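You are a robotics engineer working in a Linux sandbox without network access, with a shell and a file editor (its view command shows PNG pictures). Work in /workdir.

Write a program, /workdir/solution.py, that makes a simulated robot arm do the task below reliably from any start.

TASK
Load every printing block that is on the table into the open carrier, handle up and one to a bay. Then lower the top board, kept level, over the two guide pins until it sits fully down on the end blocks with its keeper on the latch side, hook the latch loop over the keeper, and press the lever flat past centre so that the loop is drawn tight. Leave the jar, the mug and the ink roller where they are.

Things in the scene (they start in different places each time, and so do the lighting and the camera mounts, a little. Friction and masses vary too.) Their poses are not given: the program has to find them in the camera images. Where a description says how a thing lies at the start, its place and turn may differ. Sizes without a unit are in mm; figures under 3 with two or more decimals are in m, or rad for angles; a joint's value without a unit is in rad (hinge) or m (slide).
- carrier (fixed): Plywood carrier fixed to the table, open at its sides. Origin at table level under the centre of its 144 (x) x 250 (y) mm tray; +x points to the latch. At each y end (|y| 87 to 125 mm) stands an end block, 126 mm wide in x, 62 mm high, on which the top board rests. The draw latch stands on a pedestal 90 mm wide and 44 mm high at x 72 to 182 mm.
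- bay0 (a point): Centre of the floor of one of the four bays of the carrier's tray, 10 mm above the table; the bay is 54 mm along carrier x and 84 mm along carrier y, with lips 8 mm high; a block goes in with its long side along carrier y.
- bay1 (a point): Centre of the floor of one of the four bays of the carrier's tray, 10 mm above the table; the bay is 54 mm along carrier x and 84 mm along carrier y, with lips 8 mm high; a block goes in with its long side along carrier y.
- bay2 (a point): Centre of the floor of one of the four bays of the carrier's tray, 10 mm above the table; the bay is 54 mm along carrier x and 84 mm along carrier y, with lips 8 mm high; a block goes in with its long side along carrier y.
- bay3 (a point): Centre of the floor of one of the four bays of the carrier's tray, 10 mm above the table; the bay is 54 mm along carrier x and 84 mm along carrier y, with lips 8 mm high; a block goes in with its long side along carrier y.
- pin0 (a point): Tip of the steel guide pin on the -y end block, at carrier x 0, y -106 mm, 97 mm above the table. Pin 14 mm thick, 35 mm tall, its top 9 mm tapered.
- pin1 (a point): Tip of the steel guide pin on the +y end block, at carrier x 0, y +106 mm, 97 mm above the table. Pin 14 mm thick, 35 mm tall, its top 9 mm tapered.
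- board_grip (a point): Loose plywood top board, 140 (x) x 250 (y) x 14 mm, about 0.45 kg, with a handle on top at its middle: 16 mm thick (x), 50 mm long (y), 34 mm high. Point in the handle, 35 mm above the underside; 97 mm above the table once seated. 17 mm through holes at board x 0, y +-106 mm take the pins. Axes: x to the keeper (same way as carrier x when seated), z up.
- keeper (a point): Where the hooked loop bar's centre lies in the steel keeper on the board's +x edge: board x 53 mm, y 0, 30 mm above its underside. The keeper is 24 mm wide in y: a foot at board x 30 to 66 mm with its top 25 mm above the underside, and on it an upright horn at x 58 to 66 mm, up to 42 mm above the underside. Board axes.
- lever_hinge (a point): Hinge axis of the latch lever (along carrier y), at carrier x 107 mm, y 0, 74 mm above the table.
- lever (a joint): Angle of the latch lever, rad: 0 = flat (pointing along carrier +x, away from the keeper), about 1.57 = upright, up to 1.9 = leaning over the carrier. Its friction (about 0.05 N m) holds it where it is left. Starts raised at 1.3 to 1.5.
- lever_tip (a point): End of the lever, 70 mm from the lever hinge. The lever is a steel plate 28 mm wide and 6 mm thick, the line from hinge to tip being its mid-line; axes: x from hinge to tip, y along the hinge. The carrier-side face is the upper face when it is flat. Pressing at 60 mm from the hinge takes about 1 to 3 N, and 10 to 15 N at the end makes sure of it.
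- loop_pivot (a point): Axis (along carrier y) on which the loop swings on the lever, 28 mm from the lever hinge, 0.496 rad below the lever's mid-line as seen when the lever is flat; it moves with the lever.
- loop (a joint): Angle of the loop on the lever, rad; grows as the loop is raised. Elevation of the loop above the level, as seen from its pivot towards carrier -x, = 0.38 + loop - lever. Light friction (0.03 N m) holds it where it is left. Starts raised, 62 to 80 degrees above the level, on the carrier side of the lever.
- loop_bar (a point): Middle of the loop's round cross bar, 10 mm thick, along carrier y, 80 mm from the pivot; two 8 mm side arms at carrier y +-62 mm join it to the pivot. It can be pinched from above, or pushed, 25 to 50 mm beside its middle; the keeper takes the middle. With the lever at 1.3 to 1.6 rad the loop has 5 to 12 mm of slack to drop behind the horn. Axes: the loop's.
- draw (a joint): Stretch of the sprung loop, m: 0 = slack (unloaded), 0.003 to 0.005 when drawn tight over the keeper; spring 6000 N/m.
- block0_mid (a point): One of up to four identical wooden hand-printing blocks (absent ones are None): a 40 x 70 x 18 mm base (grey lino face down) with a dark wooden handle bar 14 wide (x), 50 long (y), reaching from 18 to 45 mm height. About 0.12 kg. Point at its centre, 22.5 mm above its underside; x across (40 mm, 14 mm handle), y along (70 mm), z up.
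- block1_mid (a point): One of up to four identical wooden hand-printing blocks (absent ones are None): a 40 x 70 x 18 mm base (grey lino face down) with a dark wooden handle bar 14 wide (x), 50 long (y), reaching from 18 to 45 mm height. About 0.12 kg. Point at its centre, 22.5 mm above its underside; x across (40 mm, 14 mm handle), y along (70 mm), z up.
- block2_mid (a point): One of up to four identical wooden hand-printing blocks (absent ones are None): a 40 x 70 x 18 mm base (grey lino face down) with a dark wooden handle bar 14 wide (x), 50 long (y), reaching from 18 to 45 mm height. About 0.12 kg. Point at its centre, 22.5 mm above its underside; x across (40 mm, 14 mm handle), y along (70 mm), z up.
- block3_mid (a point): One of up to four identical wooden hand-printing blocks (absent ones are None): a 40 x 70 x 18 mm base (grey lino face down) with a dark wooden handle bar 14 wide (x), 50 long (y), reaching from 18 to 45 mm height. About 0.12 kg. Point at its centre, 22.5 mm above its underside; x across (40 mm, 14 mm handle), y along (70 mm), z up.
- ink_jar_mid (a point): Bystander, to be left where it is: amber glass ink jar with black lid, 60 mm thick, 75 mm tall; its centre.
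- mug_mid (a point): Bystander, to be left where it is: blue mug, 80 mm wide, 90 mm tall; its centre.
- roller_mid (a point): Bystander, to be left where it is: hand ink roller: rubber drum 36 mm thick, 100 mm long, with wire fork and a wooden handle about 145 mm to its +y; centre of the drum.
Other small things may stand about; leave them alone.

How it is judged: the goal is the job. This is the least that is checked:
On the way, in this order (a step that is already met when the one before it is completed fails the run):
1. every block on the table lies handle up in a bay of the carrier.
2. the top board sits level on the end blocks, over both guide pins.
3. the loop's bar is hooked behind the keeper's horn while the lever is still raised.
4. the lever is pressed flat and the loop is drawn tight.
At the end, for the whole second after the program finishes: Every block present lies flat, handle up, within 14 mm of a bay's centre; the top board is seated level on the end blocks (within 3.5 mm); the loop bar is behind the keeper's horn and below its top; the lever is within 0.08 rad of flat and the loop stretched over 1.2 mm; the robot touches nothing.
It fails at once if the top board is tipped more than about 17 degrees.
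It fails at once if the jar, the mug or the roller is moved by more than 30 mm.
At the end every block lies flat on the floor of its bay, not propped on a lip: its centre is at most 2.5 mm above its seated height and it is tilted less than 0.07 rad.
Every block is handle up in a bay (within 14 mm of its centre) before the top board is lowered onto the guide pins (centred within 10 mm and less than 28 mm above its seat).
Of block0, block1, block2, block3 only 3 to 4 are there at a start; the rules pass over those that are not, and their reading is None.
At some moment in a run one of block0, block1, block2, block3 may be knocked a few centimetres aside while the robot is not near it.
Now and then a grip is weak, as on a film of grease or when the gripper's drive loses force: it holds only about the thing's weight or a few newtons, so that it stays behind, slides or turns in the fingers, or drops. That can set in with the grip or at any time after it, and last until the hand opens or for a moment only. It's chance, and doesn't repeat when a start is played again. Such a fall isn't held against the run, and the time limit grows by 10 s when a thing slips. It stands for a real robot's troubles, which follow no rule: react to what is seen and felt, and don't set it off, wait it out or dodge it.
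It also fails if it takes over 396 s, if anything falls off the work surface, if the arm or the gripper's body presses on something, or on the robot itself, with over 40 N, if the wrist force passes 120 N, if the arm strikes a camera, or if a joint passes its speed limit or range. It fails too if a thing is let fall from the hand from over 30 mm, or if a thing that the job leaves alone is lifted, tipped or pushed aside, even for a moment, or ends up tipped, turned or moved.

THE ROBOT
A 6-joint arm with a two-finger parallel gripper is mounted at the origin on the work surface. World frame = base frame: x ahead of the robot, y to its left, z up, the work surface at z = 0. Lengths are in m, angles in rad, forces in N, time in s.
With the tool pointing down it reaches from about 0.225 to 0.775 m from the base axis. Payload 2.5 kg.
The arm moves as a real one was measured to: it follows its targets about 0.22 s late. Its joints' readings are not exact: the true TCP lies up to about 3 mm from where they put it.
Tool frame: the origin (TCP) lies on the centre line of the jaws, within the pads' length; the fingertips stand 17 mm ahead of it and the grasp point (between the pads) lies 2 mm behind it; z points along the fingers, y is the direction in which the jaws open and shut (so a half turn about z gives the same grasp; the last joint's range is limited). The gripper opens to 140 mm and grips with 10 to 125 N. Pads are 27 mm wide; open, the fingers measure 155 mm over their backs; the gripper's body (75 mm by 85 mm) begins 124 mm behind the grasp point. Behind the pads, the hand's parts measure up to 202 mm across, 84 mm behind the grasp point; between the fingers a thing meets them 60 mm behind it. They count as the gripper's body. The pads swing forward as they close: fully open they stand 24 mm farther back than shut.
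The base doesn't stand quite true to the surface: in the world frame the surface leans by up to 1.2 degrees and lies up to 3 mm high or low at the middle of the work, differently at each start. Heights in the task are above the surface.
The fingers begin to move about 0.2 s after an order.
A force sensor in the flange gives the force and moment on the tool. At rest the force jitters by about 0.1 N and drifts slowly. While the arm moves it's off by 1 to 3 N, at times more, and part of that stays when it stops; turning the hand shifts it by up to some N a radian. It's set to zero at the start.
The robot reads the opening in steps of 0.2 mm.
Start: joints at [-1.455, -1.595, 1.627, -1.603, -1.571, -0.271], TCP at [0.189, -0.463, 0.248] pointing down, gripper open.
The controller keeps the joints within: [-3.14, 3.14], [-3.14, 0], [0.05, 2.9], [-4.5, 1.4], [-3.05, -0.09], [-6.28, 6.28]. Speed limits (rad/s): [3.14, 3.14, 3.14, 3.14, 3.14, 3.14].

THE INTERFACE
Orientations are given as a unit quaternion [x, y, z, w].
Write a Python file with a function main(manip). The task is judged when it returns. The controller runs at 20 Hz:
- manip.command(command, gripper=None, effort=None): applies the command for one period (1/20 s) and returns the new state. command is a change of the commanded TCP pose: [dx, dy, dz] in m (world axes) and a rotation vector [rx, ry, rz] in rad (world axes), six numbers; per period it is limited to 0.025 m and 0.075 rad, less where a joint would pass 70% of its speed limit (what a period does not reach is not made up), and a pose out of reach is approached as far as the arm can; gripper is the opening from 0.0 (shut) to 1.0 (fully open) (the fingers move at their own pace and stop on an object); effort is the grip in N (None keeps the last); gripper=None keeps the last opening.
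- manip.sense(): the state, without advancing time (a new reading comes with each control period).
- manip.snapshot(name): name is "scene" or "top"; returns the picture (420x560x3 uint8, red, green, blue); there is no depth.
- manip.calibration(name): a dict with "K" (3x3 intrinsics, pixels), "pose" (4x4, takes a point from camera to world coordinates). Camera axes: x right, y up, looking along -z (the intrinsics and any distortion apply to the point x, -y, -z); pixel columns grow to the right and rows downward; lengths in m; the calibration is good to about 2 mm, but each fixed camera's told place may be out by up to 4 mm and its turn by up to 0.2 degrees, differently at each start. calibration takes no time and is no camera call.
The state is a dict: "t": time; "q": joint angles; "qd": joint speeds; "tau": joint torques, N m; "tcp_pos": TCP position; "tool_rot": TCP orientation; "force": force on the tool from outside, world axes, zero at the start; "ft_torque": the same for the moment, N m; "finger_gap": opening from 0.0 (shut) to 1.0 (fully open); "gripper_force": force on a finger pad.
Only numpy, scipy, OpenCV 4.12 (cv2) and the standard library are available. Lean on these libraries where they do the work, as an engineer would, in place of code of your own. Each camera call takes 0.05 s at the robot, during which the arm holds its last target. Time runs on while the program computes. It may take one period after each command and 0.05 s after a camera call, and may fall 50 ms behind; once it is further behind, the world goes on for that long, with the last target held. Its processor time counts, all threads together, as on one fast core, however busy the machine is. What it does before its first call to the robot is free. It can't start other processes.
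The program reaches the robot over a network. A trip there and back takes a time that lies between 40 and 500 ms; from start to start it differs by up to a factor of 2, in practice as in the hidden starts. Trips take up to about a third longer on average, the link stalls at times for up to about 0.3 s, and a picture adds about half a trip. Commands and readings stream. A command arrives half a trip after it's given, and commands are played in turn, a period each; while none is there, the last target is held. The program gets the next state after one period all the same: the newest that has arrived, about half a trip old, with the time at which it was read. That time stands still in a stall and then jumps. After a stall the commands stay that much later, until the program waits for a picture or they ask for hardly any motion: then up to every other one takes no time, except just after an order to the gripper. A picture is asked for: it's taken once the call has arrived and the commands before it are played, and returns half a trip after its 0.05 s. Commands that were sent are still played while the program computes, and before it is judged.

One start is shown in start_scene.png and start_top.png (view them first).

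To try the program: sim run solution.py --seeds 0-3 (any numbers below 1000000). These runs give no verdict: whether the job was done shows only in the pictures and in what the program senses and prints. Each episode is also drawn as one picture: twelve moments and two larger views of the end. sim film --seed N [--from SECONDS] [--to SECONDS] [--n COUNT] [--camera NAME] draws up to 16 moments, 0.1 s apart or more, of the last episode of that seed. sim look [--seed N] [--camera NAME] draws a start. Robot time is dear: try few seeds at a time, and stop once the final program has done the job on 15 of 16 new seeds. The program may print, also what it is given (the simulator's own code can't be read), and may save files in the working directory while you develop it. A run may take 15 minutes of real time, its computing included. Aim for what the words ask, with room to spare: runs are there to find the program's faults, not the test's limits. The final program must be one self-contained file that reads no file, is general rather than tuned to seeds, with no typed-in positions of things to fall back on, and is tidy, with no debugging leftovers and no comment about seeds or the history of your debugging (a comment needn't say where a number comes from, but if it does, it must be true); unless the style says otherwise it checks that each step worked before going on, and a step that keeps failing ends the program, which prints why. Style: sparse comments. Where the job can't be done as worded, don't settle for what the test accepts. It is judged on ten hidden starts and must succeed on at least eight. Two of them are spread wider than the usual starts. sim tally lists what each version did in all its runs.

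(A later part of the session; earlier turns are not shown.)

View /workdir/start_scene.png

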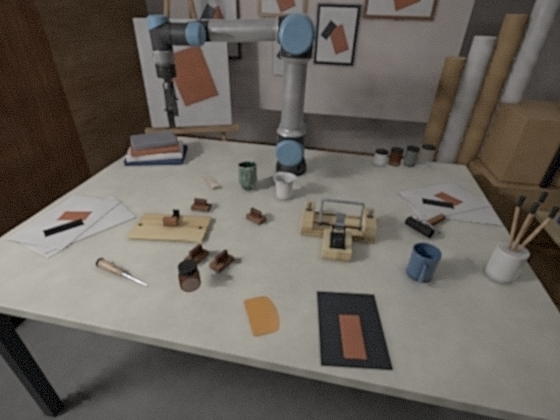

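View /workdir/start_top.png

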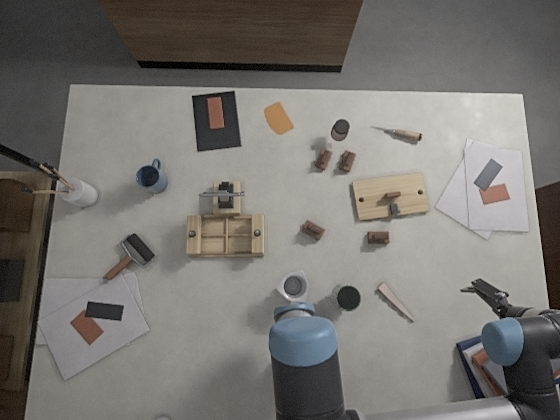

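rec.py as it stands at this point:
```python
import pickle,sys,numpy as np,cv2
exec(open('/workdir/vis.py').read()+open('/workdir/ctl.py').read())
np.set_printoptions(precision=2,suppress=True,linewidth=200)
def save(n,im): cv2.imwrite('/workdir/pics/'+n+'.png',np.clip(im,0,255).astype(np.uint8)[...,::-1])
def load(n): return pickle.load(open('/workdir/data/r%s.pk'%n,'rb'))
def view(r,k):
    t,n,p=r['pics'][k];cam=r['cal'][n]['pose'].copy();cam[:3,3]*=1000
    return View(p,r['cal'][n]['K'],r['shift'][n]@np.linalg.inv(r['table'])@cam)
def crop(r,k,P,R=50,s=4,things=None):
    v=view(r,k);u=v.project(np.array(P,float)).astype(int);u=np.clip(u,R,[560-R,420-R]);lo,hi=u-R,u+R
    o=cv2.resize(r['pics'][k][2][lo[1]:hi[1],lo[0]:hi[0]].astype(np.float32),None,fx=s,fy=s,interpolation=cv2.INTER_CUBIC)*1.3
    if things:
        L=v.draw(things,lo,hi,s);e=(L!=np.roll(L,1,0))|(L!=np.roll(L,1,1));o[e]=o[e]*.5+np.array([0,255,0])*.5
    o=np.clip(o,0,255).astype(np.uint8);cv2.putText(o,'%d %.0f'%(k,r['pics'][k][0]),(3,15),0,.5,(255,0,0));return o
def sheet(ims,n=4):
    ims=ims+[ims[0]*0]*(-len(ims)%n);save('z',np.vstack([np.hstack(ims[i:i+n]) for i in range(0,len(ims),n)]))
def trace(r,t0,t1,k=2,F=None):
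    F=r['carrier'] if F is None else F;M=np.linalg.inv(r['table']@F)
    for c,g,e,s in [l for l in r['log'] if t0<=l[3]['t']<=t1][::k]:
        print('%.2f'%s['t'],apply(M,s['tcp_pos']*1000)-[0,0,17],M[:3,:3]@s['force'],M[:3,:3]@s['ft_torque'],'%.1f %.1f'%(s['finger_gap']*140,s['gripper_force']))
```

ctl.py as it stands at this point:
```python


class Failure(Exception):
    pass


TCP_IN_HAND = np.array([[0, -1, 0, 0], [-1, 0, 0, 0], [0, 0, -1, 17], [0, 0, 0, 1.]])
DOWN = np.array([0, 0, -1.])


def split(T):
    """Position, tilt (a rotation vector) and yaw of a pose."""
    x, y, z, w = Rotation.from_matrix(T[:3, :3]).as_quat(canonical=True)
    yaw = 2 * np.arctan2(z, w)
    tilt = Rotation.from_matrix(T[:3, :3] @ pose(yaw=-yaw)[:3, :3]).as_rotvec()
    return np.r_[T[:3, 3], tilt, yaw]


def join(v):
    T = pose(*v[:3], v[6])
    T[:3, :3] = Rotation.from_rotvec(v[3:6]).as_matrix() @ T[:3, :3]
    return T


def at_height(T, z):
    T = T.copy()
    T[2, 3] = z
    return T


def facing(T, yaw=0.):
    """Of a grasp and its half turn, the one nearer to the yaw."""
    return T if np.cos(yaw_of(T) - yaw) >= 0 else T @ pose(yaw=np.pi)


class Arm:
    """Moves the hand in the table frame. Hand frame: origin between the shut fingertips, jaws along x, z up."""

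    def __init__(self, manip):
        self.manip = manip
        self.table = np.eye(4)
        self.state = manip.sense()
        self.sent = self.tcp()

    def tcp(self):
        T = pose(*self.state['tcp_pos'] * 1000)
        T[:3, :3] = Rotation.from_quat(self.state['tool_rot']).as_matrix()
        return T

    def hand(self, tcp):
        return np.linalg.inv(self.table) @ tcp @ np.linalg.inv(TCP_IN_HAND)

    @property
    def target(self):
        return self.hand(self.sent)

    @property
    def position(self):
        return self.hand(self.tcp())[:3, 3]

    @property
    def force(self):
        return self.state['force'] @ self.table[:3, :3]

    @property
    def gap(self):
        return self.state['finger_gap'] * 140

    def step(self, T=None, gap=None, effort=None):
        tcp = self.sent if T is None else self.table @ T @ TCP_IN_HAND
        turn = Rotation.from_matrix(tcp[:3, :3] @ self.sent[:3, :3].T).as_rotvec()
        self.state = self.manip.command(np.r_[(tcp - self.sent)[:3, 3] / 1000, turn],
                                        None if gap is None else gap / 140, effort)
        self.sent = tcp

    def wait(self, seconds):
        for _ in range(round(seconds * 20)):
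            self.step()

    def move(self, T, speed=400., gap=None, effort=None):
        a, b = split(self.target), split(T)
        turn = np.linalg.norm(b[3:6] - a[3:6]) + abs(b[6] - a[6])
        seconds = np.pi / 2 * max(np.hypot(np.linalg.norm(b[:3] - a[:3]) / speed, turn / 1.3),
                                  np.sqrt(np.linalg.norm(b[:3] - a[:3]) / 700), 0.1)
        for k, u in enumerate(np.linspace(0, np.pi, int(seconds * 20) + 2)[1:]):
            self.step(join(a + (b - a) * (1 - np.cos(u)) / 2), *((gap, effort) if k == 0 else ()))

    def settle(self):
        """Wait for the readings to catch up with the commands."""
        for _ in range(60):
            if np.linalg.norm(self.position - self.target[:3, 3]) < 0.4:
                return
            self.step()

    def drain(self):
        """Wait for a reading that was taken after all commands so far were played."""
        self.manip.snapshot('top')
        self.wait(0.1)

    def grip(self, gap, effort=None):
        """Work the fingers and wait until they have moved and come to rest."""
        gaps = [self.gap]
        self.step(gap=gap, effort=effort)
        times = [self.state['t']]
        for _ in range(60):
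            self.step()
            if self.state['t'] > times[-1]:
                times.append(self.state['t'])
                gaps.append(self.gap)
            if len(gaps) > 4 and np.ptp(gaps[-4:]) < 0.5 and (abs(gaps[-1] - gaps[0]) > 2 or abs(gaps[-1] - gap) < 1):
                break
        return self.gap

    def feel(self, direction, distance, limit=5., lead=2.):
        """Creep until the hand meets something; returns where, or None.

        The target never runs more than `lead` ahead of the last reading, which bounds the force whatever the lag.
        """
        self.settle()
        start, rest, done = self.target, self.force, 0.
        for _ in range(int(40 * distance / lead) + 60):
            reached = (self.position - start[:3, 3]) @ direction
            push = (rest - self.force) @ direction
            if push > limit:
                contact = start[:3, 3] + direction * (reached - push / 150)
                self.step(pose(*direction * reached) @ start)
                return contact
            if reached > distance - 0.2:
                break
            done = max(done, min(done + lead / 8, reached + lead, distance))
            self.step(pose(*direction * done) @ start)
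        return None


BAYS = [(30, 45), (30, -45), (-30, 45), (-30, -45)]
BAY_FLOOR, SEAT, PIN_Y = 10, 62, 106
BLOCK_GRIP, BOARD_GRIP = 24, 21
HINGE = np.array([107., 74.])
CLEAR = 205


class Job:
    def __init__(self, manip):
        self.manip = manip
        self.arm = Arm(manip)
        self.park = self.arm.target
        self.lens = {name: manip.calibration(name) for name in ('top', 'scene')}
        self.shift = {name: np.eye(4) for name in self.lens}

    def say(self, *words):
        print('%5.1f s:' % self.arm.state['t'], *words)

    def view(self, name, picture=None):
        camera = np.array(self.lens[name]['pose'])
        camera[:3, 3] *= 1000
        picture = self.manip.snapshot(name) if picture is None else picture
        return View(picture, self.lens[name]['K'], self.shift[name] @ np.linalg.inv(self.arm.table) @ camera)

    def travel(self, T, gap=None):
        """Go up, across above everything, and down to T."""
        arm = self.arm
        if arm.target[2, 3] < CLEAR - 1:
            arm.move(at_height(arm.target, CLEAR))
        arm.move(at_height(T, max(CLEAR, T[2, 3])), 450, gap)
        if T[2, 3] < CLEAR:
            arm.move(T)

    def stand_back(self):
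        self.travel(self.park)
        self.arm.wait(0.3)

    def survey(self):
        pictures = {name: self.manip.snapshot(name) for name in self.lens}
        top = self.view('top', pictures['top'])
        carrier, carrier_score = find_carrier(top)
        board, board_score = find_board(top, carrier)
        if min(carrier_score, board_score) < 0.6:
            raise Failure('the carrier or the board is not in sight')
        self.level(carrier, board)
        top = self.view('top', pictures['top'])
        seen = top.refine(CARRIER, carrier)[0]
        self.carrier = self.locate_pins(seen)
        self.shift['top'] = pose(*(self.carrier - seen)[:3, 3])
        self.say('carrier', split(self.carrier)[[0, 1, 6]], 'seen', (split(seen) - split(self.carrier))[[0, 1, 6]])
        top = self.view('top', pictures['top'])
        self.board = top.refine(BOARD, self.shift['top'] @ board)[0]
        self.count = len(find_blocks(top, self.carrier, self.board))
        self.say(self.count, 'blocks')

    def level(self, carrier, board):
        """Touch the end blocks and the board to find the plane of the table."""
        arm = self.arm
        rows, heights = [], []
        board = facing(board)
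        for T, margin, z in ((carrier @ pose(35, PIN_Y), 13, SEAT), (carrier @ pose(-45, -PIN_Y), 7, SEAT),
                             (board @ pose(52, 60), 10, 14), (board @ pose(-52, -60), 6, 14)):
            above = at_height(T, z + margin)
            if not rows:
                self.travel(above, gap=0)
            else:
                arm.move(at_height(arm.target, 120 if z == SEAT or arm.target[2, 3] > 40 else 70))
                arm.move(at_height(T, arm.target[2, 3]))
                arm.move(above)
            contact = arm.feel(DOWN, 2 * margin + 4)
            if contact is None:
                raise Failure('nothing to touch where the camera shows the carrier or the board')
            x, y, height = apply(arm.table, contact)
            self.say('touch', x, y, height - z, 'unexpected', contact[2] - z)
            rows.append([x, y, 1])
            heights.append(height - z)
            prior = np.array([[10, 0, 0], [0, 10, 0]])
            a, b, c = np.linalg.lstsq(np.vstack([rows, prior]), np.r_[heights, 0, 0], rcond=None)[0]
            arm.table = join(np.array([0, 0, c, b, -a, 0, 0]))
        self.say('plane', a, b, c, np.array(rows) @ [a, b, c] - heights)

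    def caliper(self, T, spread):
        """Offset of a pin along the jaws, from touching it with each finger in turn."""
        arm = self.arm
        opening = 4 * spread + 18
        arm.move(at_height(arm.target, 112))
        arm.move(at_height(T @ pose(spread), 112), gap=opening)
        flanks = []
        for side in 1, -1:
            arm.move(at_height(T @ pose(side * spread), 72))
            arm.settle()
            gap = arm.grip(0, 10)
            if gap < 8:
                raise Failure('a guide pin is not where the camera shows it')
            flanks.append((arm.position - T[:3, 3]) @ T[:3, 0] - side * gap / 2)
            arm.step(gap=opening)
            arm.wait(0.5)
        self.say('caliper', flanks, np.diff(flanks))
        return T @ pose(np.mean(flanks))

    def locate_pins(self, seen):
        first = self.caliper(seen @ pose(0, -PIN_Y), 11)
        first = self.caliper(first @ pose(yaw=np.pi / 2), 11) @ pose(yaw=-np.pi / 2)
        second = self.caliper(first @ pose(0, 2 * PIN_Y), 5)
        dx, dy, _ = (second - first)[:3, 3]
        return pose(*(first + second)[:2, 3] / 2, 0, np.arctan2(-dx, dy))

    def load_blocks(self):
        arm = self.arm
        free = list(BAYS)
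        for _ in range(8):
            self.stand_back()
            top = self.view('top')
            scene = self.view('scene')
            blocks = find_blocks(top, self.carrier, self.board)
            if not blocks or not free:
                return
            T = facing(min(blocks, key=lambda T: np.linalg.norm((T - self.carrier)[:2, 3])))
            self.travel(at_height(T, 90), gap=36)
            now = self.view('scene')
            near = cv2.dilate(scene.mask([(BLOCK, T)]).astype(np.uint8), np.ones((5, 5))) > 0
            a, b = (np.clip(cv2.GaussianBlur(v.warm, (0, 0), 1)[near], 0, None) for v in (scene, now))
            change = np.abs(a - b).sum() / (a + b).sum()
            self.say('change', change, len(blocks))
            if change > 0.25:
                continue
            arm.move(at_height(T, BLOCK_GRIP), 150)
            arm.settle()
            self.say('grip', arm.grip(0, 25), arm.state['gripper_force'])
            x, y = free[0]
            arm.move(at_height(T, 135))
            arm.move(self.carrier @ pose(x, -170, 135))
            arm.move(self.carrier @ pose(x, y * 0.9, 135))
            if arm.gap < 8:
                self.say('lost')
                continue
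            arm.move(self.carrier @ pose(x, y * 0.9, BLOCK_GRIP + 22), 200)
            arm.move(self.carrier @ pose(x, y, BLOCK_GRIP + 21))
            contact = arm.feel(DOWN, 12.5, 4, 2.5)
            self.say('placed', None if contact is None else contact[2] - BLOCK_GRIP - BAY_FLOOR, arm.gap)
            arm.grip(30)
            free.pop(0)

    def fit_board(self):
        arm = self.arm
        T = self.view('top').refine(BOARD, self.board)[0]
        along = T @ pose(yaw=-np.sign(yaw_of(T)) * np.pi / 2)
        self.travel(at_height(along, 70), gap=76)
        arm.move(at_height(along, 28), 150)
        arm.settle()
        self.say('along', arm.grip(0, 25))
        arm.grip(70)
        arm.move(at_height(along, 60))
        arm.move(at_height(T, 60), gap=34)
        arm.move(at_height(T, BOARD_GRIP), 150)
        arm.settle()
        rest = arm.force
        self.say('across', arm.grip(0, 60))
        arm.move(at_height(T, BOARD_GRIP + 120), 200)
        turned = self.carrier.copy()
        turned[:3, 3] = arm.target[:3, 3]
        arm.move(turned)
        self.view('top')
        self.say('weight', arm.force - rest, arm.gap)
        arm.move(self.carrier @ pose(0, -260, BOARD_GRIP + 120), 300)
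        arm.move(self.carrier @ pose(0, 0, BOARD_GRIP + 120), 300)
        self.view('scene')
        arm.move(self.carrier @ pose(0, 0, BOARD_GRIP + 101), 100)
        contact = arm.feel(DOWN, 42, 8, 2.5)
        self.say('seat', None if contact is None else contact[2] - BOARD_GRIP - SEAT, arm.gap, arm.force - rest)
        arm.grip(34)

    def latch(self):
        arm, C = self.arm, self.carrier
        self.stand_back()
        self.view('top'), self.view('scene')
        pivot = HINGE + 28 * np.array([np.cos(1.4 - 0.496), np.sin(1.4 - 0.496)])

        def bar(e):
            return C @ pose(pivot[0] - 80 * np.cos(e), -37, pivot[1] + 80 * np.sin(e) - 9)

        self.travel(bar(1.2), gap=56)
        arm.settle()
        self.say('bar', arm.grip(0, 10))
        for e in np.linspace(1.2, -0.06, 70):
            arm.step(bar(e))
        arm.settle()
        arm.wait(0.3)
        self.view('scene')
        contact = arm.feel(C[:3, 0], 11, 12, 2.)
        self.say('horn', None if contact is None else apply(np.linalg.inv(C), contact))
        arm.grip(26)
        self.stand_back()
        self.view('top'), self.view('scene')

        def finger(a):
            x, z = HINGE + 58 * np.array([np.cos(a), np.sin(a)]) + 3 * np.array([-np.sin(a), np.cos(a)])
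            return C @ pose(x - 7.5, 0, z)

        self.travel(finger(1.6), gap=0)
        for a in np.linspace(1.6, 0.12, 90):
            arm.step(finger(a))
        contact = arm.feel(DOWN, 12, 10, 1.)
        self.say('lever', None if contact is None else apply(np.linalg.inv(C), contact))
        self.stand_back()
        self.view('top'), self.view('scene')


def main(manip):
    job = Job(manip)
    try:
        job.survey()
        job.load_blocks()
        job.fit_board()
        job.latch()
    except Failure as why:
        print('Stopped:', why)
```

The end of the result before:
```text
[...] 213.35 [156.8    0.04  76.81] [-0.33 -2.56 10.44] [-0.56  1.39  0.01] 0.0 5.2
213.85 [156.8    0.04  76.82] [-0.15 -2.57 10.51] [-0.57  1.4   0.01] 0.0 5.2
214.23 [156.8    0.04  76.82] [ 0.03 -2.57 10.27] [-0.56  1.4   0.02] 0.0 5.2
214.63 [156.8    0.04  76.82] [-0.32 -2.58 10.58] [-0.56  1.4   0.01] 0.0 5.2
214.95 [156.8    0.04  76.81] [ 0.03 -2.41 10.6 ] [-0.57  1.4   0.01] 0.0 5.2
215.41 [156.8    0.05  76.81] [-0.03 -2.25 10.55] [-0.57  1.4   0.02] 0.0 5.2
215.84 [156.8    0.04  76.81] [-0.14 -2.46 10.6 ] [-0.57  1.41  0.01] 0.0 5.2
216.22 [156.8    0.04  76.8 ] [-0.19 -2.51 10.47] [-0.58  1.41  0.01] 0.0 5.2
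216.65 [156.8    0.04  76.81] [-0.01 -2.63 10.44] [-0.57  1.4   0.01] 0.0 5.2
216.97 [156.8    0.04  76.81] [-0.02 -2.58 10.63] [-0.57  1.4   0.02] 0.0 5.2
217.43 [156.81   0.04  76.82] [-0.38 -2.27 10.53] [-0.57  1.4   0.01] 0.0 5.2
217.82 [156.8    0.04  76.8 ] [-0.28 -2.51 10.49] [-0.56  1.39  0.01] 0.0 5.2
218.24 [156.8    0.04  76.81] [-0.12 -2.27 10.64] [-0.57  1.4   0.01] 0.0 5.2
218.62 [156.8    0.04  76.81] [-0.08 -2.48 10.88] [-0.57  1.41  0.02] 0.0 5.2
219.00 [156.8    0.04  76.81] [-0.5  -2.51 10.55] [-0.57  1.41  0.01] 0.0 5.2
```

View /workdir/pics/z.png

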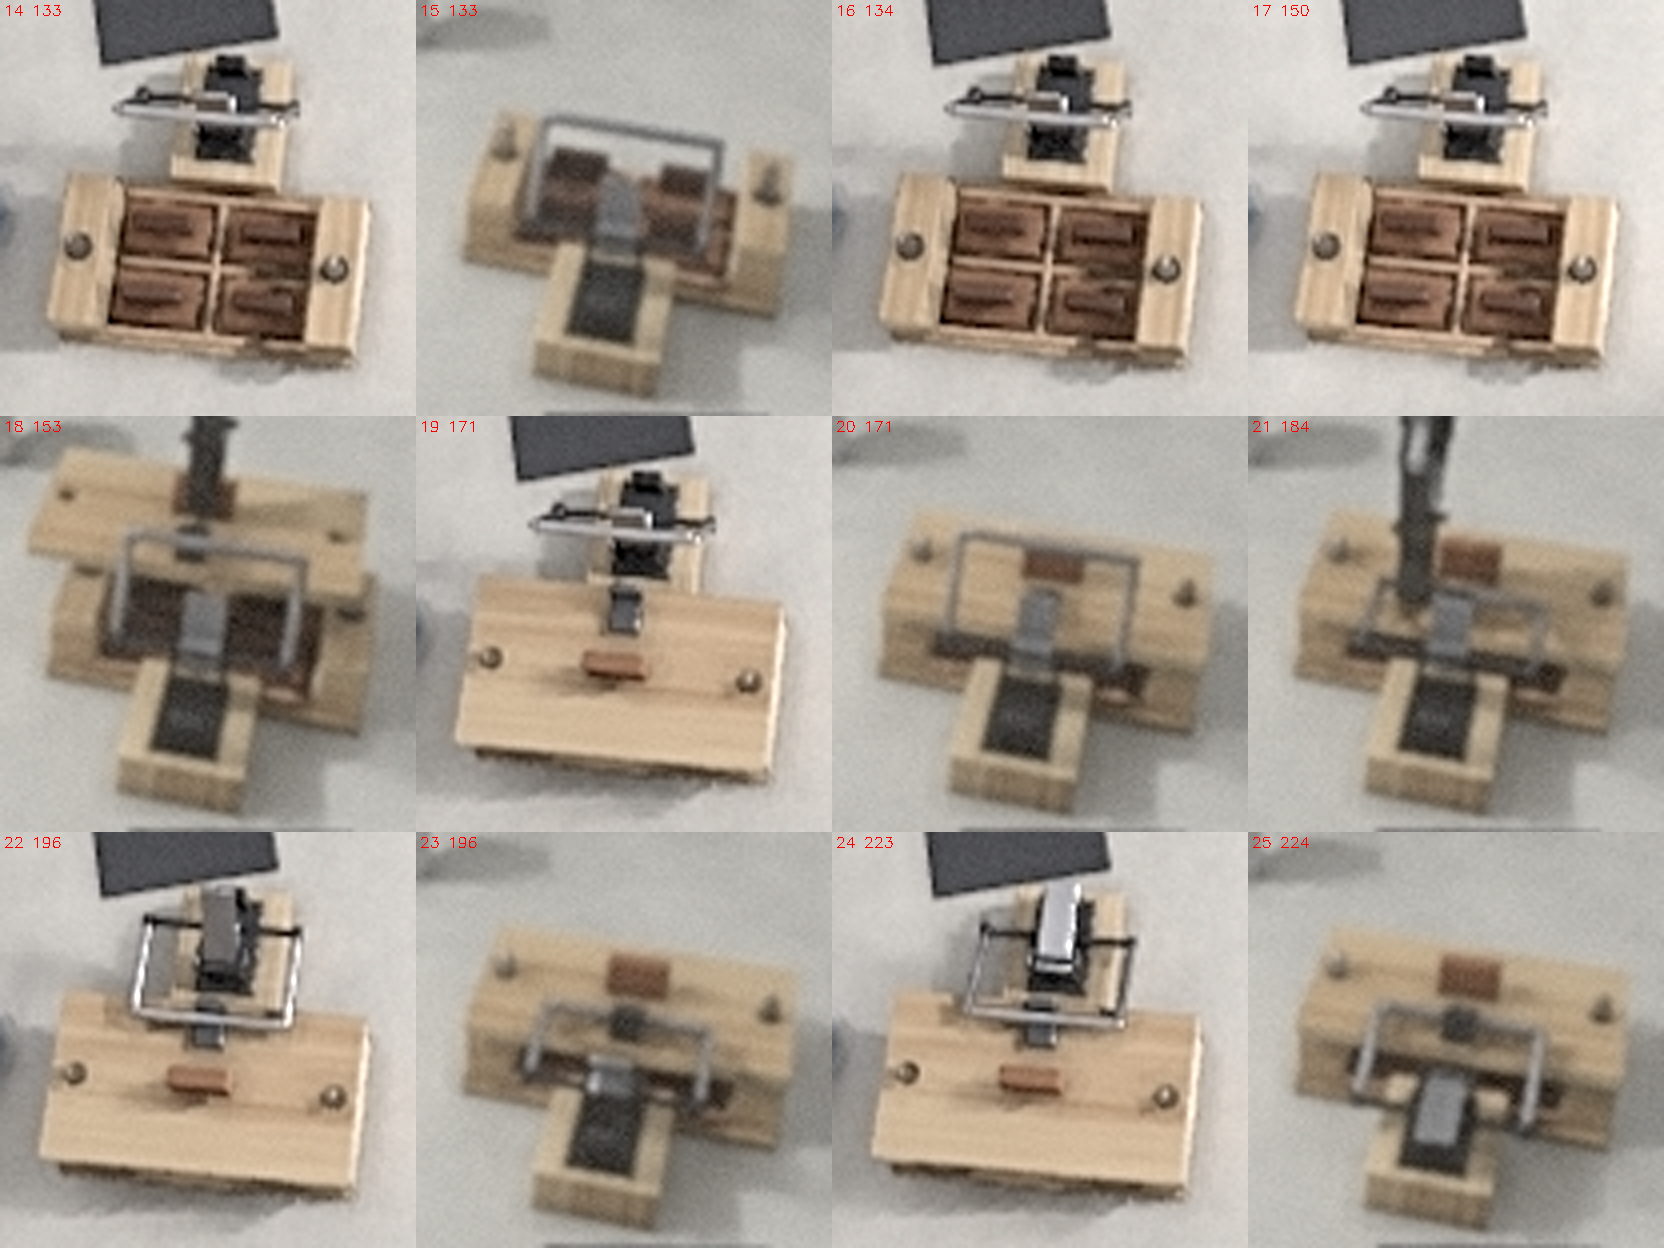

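```bash
cd /workdir; python3 -c "
from rec import *
r=load(22563516)
trace(r,120.8,124,3)"; sed -i 's/contact = arm.feel(DOWN, 12, 10, 1.)/contact = arm.feel(DOWN, 12, 10, 2.)/' ctl.py; cat vis.py ctl.py wrap.py > dev.py; time sim run dev.py --seeds 7,10,14 | grep -v 'caliper\|touch'
```

```text
120.80 [ 124.02 -469.86   24.13] [ 3.05 -0.98  0.57] [-0.05 -0.12 -0.01] 36.0 0.0
120.87 [ 124.02 -469.87   24.06] [ 3.36 -1.15  0.41] [-0.06 -0.13  0.  ] 36.0 0.0
121.11 [ 124.03 -469.86   24.01] [ 3.09 -0.95  0.33] [-0.06 -0.12 -0.  ] 36.0 0.0
121.17 [ 124.03 -469.86   24.  ] [ 3.62 -1.09  0.47] [-0.05 -0.12  0.  ] 36.0 0.0
121.42 [ 124.14 -469.93   24.19] [ 2.95 -0.53  2.46] [-0.04 -0.06  0.  ] 12.7 26.1
121.53 [ 124.14 -469.93   24.19] [ 2.88 -0.61  2.43] [-0.04 -0.06 -0.  ] 12.7 26.1
121.70 [ 124.15 -469.93   24.2 ] [ 3.08 -0.78  2.32] [-0.04 -0.06 -0.  ] 12.7 26.1
121.87 [ 124.14 -469.93   24.2 ] [ 3.06 -0.49  2.47] [-0.03 -0.07  0.  ] 12.7 26.1
121.94 [ 124.   -469.85   24.32] [ 2.82 -0.82 -1.78] [-0.04 -0.12  0.  ] 12.7 25.8
122.16 [ 123.8  -469.79   40.22] [ 3.99 -0.81 -3.18] [-0.04 -0.13 -0.01] 12.7 25.8
122.28 [ 124.28 -469.99   59.5 ] [ 3.34 -0.6  -2.39] [-0.05 -0.11 -0.  ] 12.7 25.8
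122.44 [ 124.39 -470.04   88.03] [ 3.4  -0.21 -2.32] [-0.03 -0.1  -0.01] 12.7 25.8
122.61 [ 124.63 -470.14  117.86] [ 3.09 -0.29 -1.14] [-0.04 -0.11  0.01] 12.7 25.8
122.76 [ 123.01 -467.56  129.89] [ 3.59 -1.58 -1.65] [-0.18 -0.17 -0.01] 12.7 25.8
122.89 [ 117.31 -456.67  133.24] [ 4.24 -2.59 -1.59] [-0.2  -0.2  -0.01] 13.3 15.5
122.97 [ 111.76 -445.64  134.05] [ 3.78 -1.96 -1.4 ] [-0.2  -0.22 -0.01] 12.2 32.0
123.20 [  84.26 -390.07  135.15] [ 3.6  -2.41 -1.57] [-0.15 -0.18 -0.01] 12.2 32.0
123.33 [  64.7  -350.8   135.39] [ 3.61  0.   -2.54] [-0.08 -0.15  0.01] 12.2 32.0
123.51 [  33.76 -289.62  135.44] [ 3.83 -0.63 -2.  ] [ 0.   -0.12 -0.01] 12.2 32.0
123.65 [  11.04 -245.72  135.3 ] [ 4.2  -2.2  -1.42] [ 0.04 -0.09 -0.  ] 12.2 32.0
123.81 [  -9.81 -206.46  135.13] [ 3.47 -0.75 -1.68] [ 0.1  -0.08 -0.  ] 12.2 32.0
123.96 [ -22.53 -183.18  135.02] [ 4.2  -1.02 -1.63] [ 0.08 -0.06 -0.01] 12.2 32.0
seed 7: ran (223.57 s, 2.99 s of it while the program computed)
  peaks (forces smoothed over 0.04 s; joint_speed as a share of its limit): {'wrist_N': 35.55, 'joint_speed': 0.51}
  printed:
     29.8 s: plane 0.008935876747354243 0.01637320415678621 -2.8246082607447183 [-0.009  0.01  -0.002  0.001]
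     54.5 s: carrier [499.045 192.56    0.046] seen [-2.91  -3.472 -0.   ]
     54.5 s: 4 blocks
     63.0 s: change 0.061353955 4
     66.2 s: grip 12.71 26.167732179164886
     74.6 s: placed 0.165281979211521 12.71
     83.7 s: change 0.08073577 3
     86.8 s: grip 12.71 26.178185641765594
     94.0 s: placed -0.018479381911916448 12.71
    102.3 s: change 0.035092834 2
    105.5 s: grip 12.71 26.361707746982574
    113.4 s: placed -0.04614869034262625 12.71
    123.3 s: change 0.22783652 1
    126.4 s: grip 12.71 26.135962307453156
    135.1 s: placed -0.1564500693181472 12.71
    146.7 s: along 48.669999999999995
    152.1 s: across 13.485
    156.8 s: weight [ 6.749  1.87  -6.202] 13.485
    174.5 s: seat 0.20141657447392447 13.485 [4.105 0.367 6.408]
    185.3 s: bar 8.99
    199.2 s: horn [ 54.782 -37.     82.205]
    216.9 s: lever [156.724   0.     76.849]
    /workdir/data/r22840197.pk
seed 10: ran (213.2 s, 2.88 s of it while the program computed)
  peaks (forces smoothed over 0.04 s; joint_speed as a share of its limit): {'wrist_N': 40.88, 'joint_speed': 0.5}
  printed:
     32.2 s: plane -0.01361513204385718 0.007573640164792159 9.790307789392253 [ 0.008 -0.013  0.003  0.002]
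     57.0 s: carrier [430.533 250.912   0.121] seen [-0.199 -2.181 -0.009]
     57.0 s: 3 blocks
     65.7 s: change 0.012982806 3
     68.7 s: grip 12.71 25.695254802703857
     76.7 s: placed 0.2282815701460521 12.71
     85.4 s: change 0.019261705 2
     88.7 s: grip 12.71 26.01567506790161
     96.6 s: placed 0.15426787748326376 12.71
    105.5 s: change 0.06429215 1
    109.0 s: grip 12.71 26.30944848060608
    117.5 s: placed -0.03743113276753718 12.71
    130.3 s: along 48.669999999999995
    136.1 s: across 13.485
    140.9 s: weight [-4.319  2.691 -5.409] 13.485
    157.6 s: seat 0.38709972461032294 13.485 [-7.922  1.61   6.575]
    168.7 s: bar 8.99
    188.0 s: horn None
    206.3 s: lever [156.724  -0.     76.791]
    /workdir/data/r22849911.pk
seed 14: ran (208.52 s, 2.88 s of it while the program computed)
  peaks (forces smoothed over 0.04 s; joint_speed as a share of its limit): {'wrist_N': 38.58, 'joint_speed': 0.5}
  printed:
     27.7 s: plane 0.009302593311215674 -0.007539575068280028 -2.855893946743462 [-0.019  0.023  0.016 -0.02 ]
     51.2 s: carrier [526.851 132.432  -0.196] seen [-4.208  2.713 -0.002]
     51.2 s: 4 blocks
     60.1 s: change 0.14250183 4
     63.0 s: grip 12.71 26.08869642019272
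     71.0 s: placed 0.15180508478900379 12.71
     79.3 s: change 0.1425848 3
     82.3 s: grip 12.71 26.1159548163414
     89.2 s: placed 0.17284646567546247 12.71
     98.0 s: change 0.11313719 2
    100.8 s: grip 12.71 26.25563085079193
    108.9 s: placed 0.04281239560138772 12.71
    116.4 s: change 0.016464986 1
    119.3 s: grip 12.71 25.99673867225647
    127.1 s: placed 0.12861033732396265 12.71
    138.4 s: along 48.669999999999995
    143.7 s: across 13.485
    148.0 s: weight [ 0.077 -1.418 -5.173] 13.485
    161.9 s: seat 0.32482260781783623 13.485 [-4.959 -1.712  9.822]
    172.1 s: bar 8.99
    185.5 s: horn [ 54.839 -37.     82.205]
    202.2 s: lever [156.724  -0.     76.886]
    /workdir/data/r22823849.pk
seed 7 drawn, picture: /workdir/pics/film_21_7.png
seed 10 drawn, picture: /workdir/pics/film_21_10.png
seed 14 drawn, picture: /workdir/pics/film_21_14.png
3 run

real	4m21.540s
user	0m0.029s
sys	0m0.012s
```

```bash
cd /workdir; python3 -c "
from rec import *
ims=[]
for n in (22840197,22849911,22823849):
  r=load(n);C=r['carrier'];n=len(r['pics'])
  ims+=[crop(r,k,apply(C,[40,0,60]),52,3) for k in (n-12,n-4,n-3,n-2,n-1)]
sheet(ims,5)
r=load(22849911);trace(r,176,189,12);trace(r,197,207,10)"
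```

View /workdir/pics/z.png

```text
176.03 [ 48.19 -36.98  82.  ] [-3.39 -0.06  0.16] [-0.1   0.96  0.09] 9.0 15.3
176.57 [ 49.31 -36.99  81.88] [-3.9   0.12  0.2 ] [-0.14  1.27  0.07] 9.0 15.3
177.19 [ 50.39 -37.01  81.76] [-4.68  0.39 -0.8 ] [-0.19  1.61  0.09] 9.0 15.3
177.82 [ 51.48 -37.01  81.74] [-4.95 -0.2  -1.34] [-0.2   1.71  0.1 ] 9.0 15.2
178.43 [ 52.49 -37.01  81.72] [-5.47 -0.15 -1.03] [-0.21  1.83  0.1 ] 9.0 15.2
179.00 [ 53.39 -37.02  81.71] [-5.97 -0.2  -1.14] [-0.24  1.91  0.1 ] 9.0 15.2
179.64 [ 54.17 -37.03  81.64] [-7.18 -0.42 -0.72] [-0.33  2.41  0.11] 9.0 15.3
180.19 [ 54.44 -37.03  81.63] [-7.15 -0.69 -1.01] [-0.31  2.34  0.11] 9.0 15.2
180.82 [ 54.45 -37.03  81.64] [-7.14 -0.53 -1.07] [-0.32  2.35  0.1 ] 9.0 15.2
181.41 [ 54.45 -37.03  81.64] [-7.05 -0.44 -1.06] [-0.32  2.36  0.1 ] 9.0 15.2
181.94 [ 54.45 -37.03  81.64] [-7.15 -0.57 -0.98] [-0.32  2.35  0.11] 9.0 15.2
182.60 [ 54.45 -37.03  81.64] [-6.96 -0.67 -0.91] [-0.33  2.35  0.11] 9.0 15.2
183.23 [ 54.45 -37.03  81.64] [-6.87 -0.64 -1.05] [-0.32  2.36  0.11] 9.0 15.2
183.76 [ 54.44 -37.03  81.63] [-7.04 -0.69 -0.96] [-0.31  2.36  0.1 ] 9.0 15.2
184.44 [ 54.45 -37.03  81.64] [-6.97 -0.46 -0.95] [-0.32  2.36  0.1 ] 9.0 15.2
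185.03 [ 54.45 -37.03  81.64] [-7.01 -0.49 -0.95] [-0.31  2.36  0.11] 9.0 15.2
185.55 [ 54.45 -37.03  81.63] [-6.87 -0.68 -1.19] [-0.32  2.35  0.11] 9.0 15.2
186.20 [ 54.45 -37.03  81.64] [-6.86 -0.47 -1.06] [-0.32  2.35  0.1 ] 9.0 15.2
186.82 [ 54.45 -37.03  81.64] [-7.11 -0.74 -0.98] [-0.32  2.36  0.11] 9.0 15.2
187.40 [ 54.44 -37.03  81.64] [-7.02 -0.45 -1.09] [-0.32  2.35  0.1 ] 9.0 15.2
187.99 [ 54.44 -37.03  81.63] [-7.12 -0.6  -0.89] [-0.32  2.37  0.1 ] 9.0 15.2
188.51 [ 54.45 -37.03  81.64] [-7.22 -0.8  -0.83] [-0.32  2.36  0.11] 9.0 15.2
197.03 [ 71.93 -38.99 206.98] [ 0.99  1.06 -0.6 ] [ 0.05 -0.07 -0.01] 0.0 0.0
197.52 [ 93.95  -1.67 200.57] [-0.04  0.89  1.5 ] [ 0.03 -0.03 -0.01] 0.0 0.0
198.12 [ 96.15  -0.03 134.22] [-0.02  0.79  0.5 ] [-0.  0. -0.] 0.0 0.0
198.60 [104.61   0.   131.83] [-0.38  0.43  0.17] [-0.02 -0.03 -0.01] 0.0 0.0
199.08 [113.79   0.01 130.24] [-0.4   0.95  1.16] [-0.   -0.01 -0.01] 0.0 0.0
199.61 [123.34   0.01 126.89] [0.32 0.1  0.47] [-0.01 -0.02 -0.01] 0.0 0.0
200.09 [131.5    0.01 122.39] [-0.4   0.38  1.18] [-0.   -0.01 -0.  ] 0.0 0.0
200.56 [138.58   0.01 116.92] [-0.53  0.59  2.06] [-0.04  0.2  -0.01] -0.0 0.6
201.14 [146.15   0.   108.68] [-1.1   0.02  2.89] [-0.06  0.27 -0.  ] -0.0 1.1
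201.62 [151.05   0.   100.95] [-0.54  0.29  2.31] [-0.08  0.12 -0.  ] -0.0 1.1
202.14 [154.99  -0.    91.59] [-0.04  0.53  2.4 ] [-0.04 -0.13 -0.01] 0.0 0.7
202.57 [156.65  -0.01  84.75] [0.55 0.62 1.44] [-0.01 -0.2  -0.01] 0.0 0.3
203.12 [156.8   -0.    84.02] [0.88 0.76 1.08] [-0.02 -0.16 -0.03] 0.0 0.3
203.61 [156.78   0.01  83.01] [0.62 0.45 1.2 ] [ 0.   -0.12 -0.02] 0.0 0.2
204.11 [156.77   0.01  81.83] [0.44 0.45 1.15] [-0.01 -0.1  -0.02] 0.0 0.2
204.65 [156.73   0.    80.21] [-0.02  0.44  0.89] [ 0.   -0.05 -0.02] 0.0 0.1
205.06 [156.72   0.01  79.46] [0.1 0.4 1.1] [ 0.   -0.04 -0.01] 0.0 0.1
205.52 [156.69   0.01  77.92] [-0.07  0.79  0.81] [-0.02 -0.01 -0.01] 0.0 0.0
206.02 [156.73   0.01  76.89] [-1.85  0.38  5.11] [-0.1   0.62 -0.02] 0.0 2.1
206.65 [156.87   0.05  76.52] [-7.88 -0.33 18.68] [-0.45  2.76 -0.02] 0.0 9.1
```

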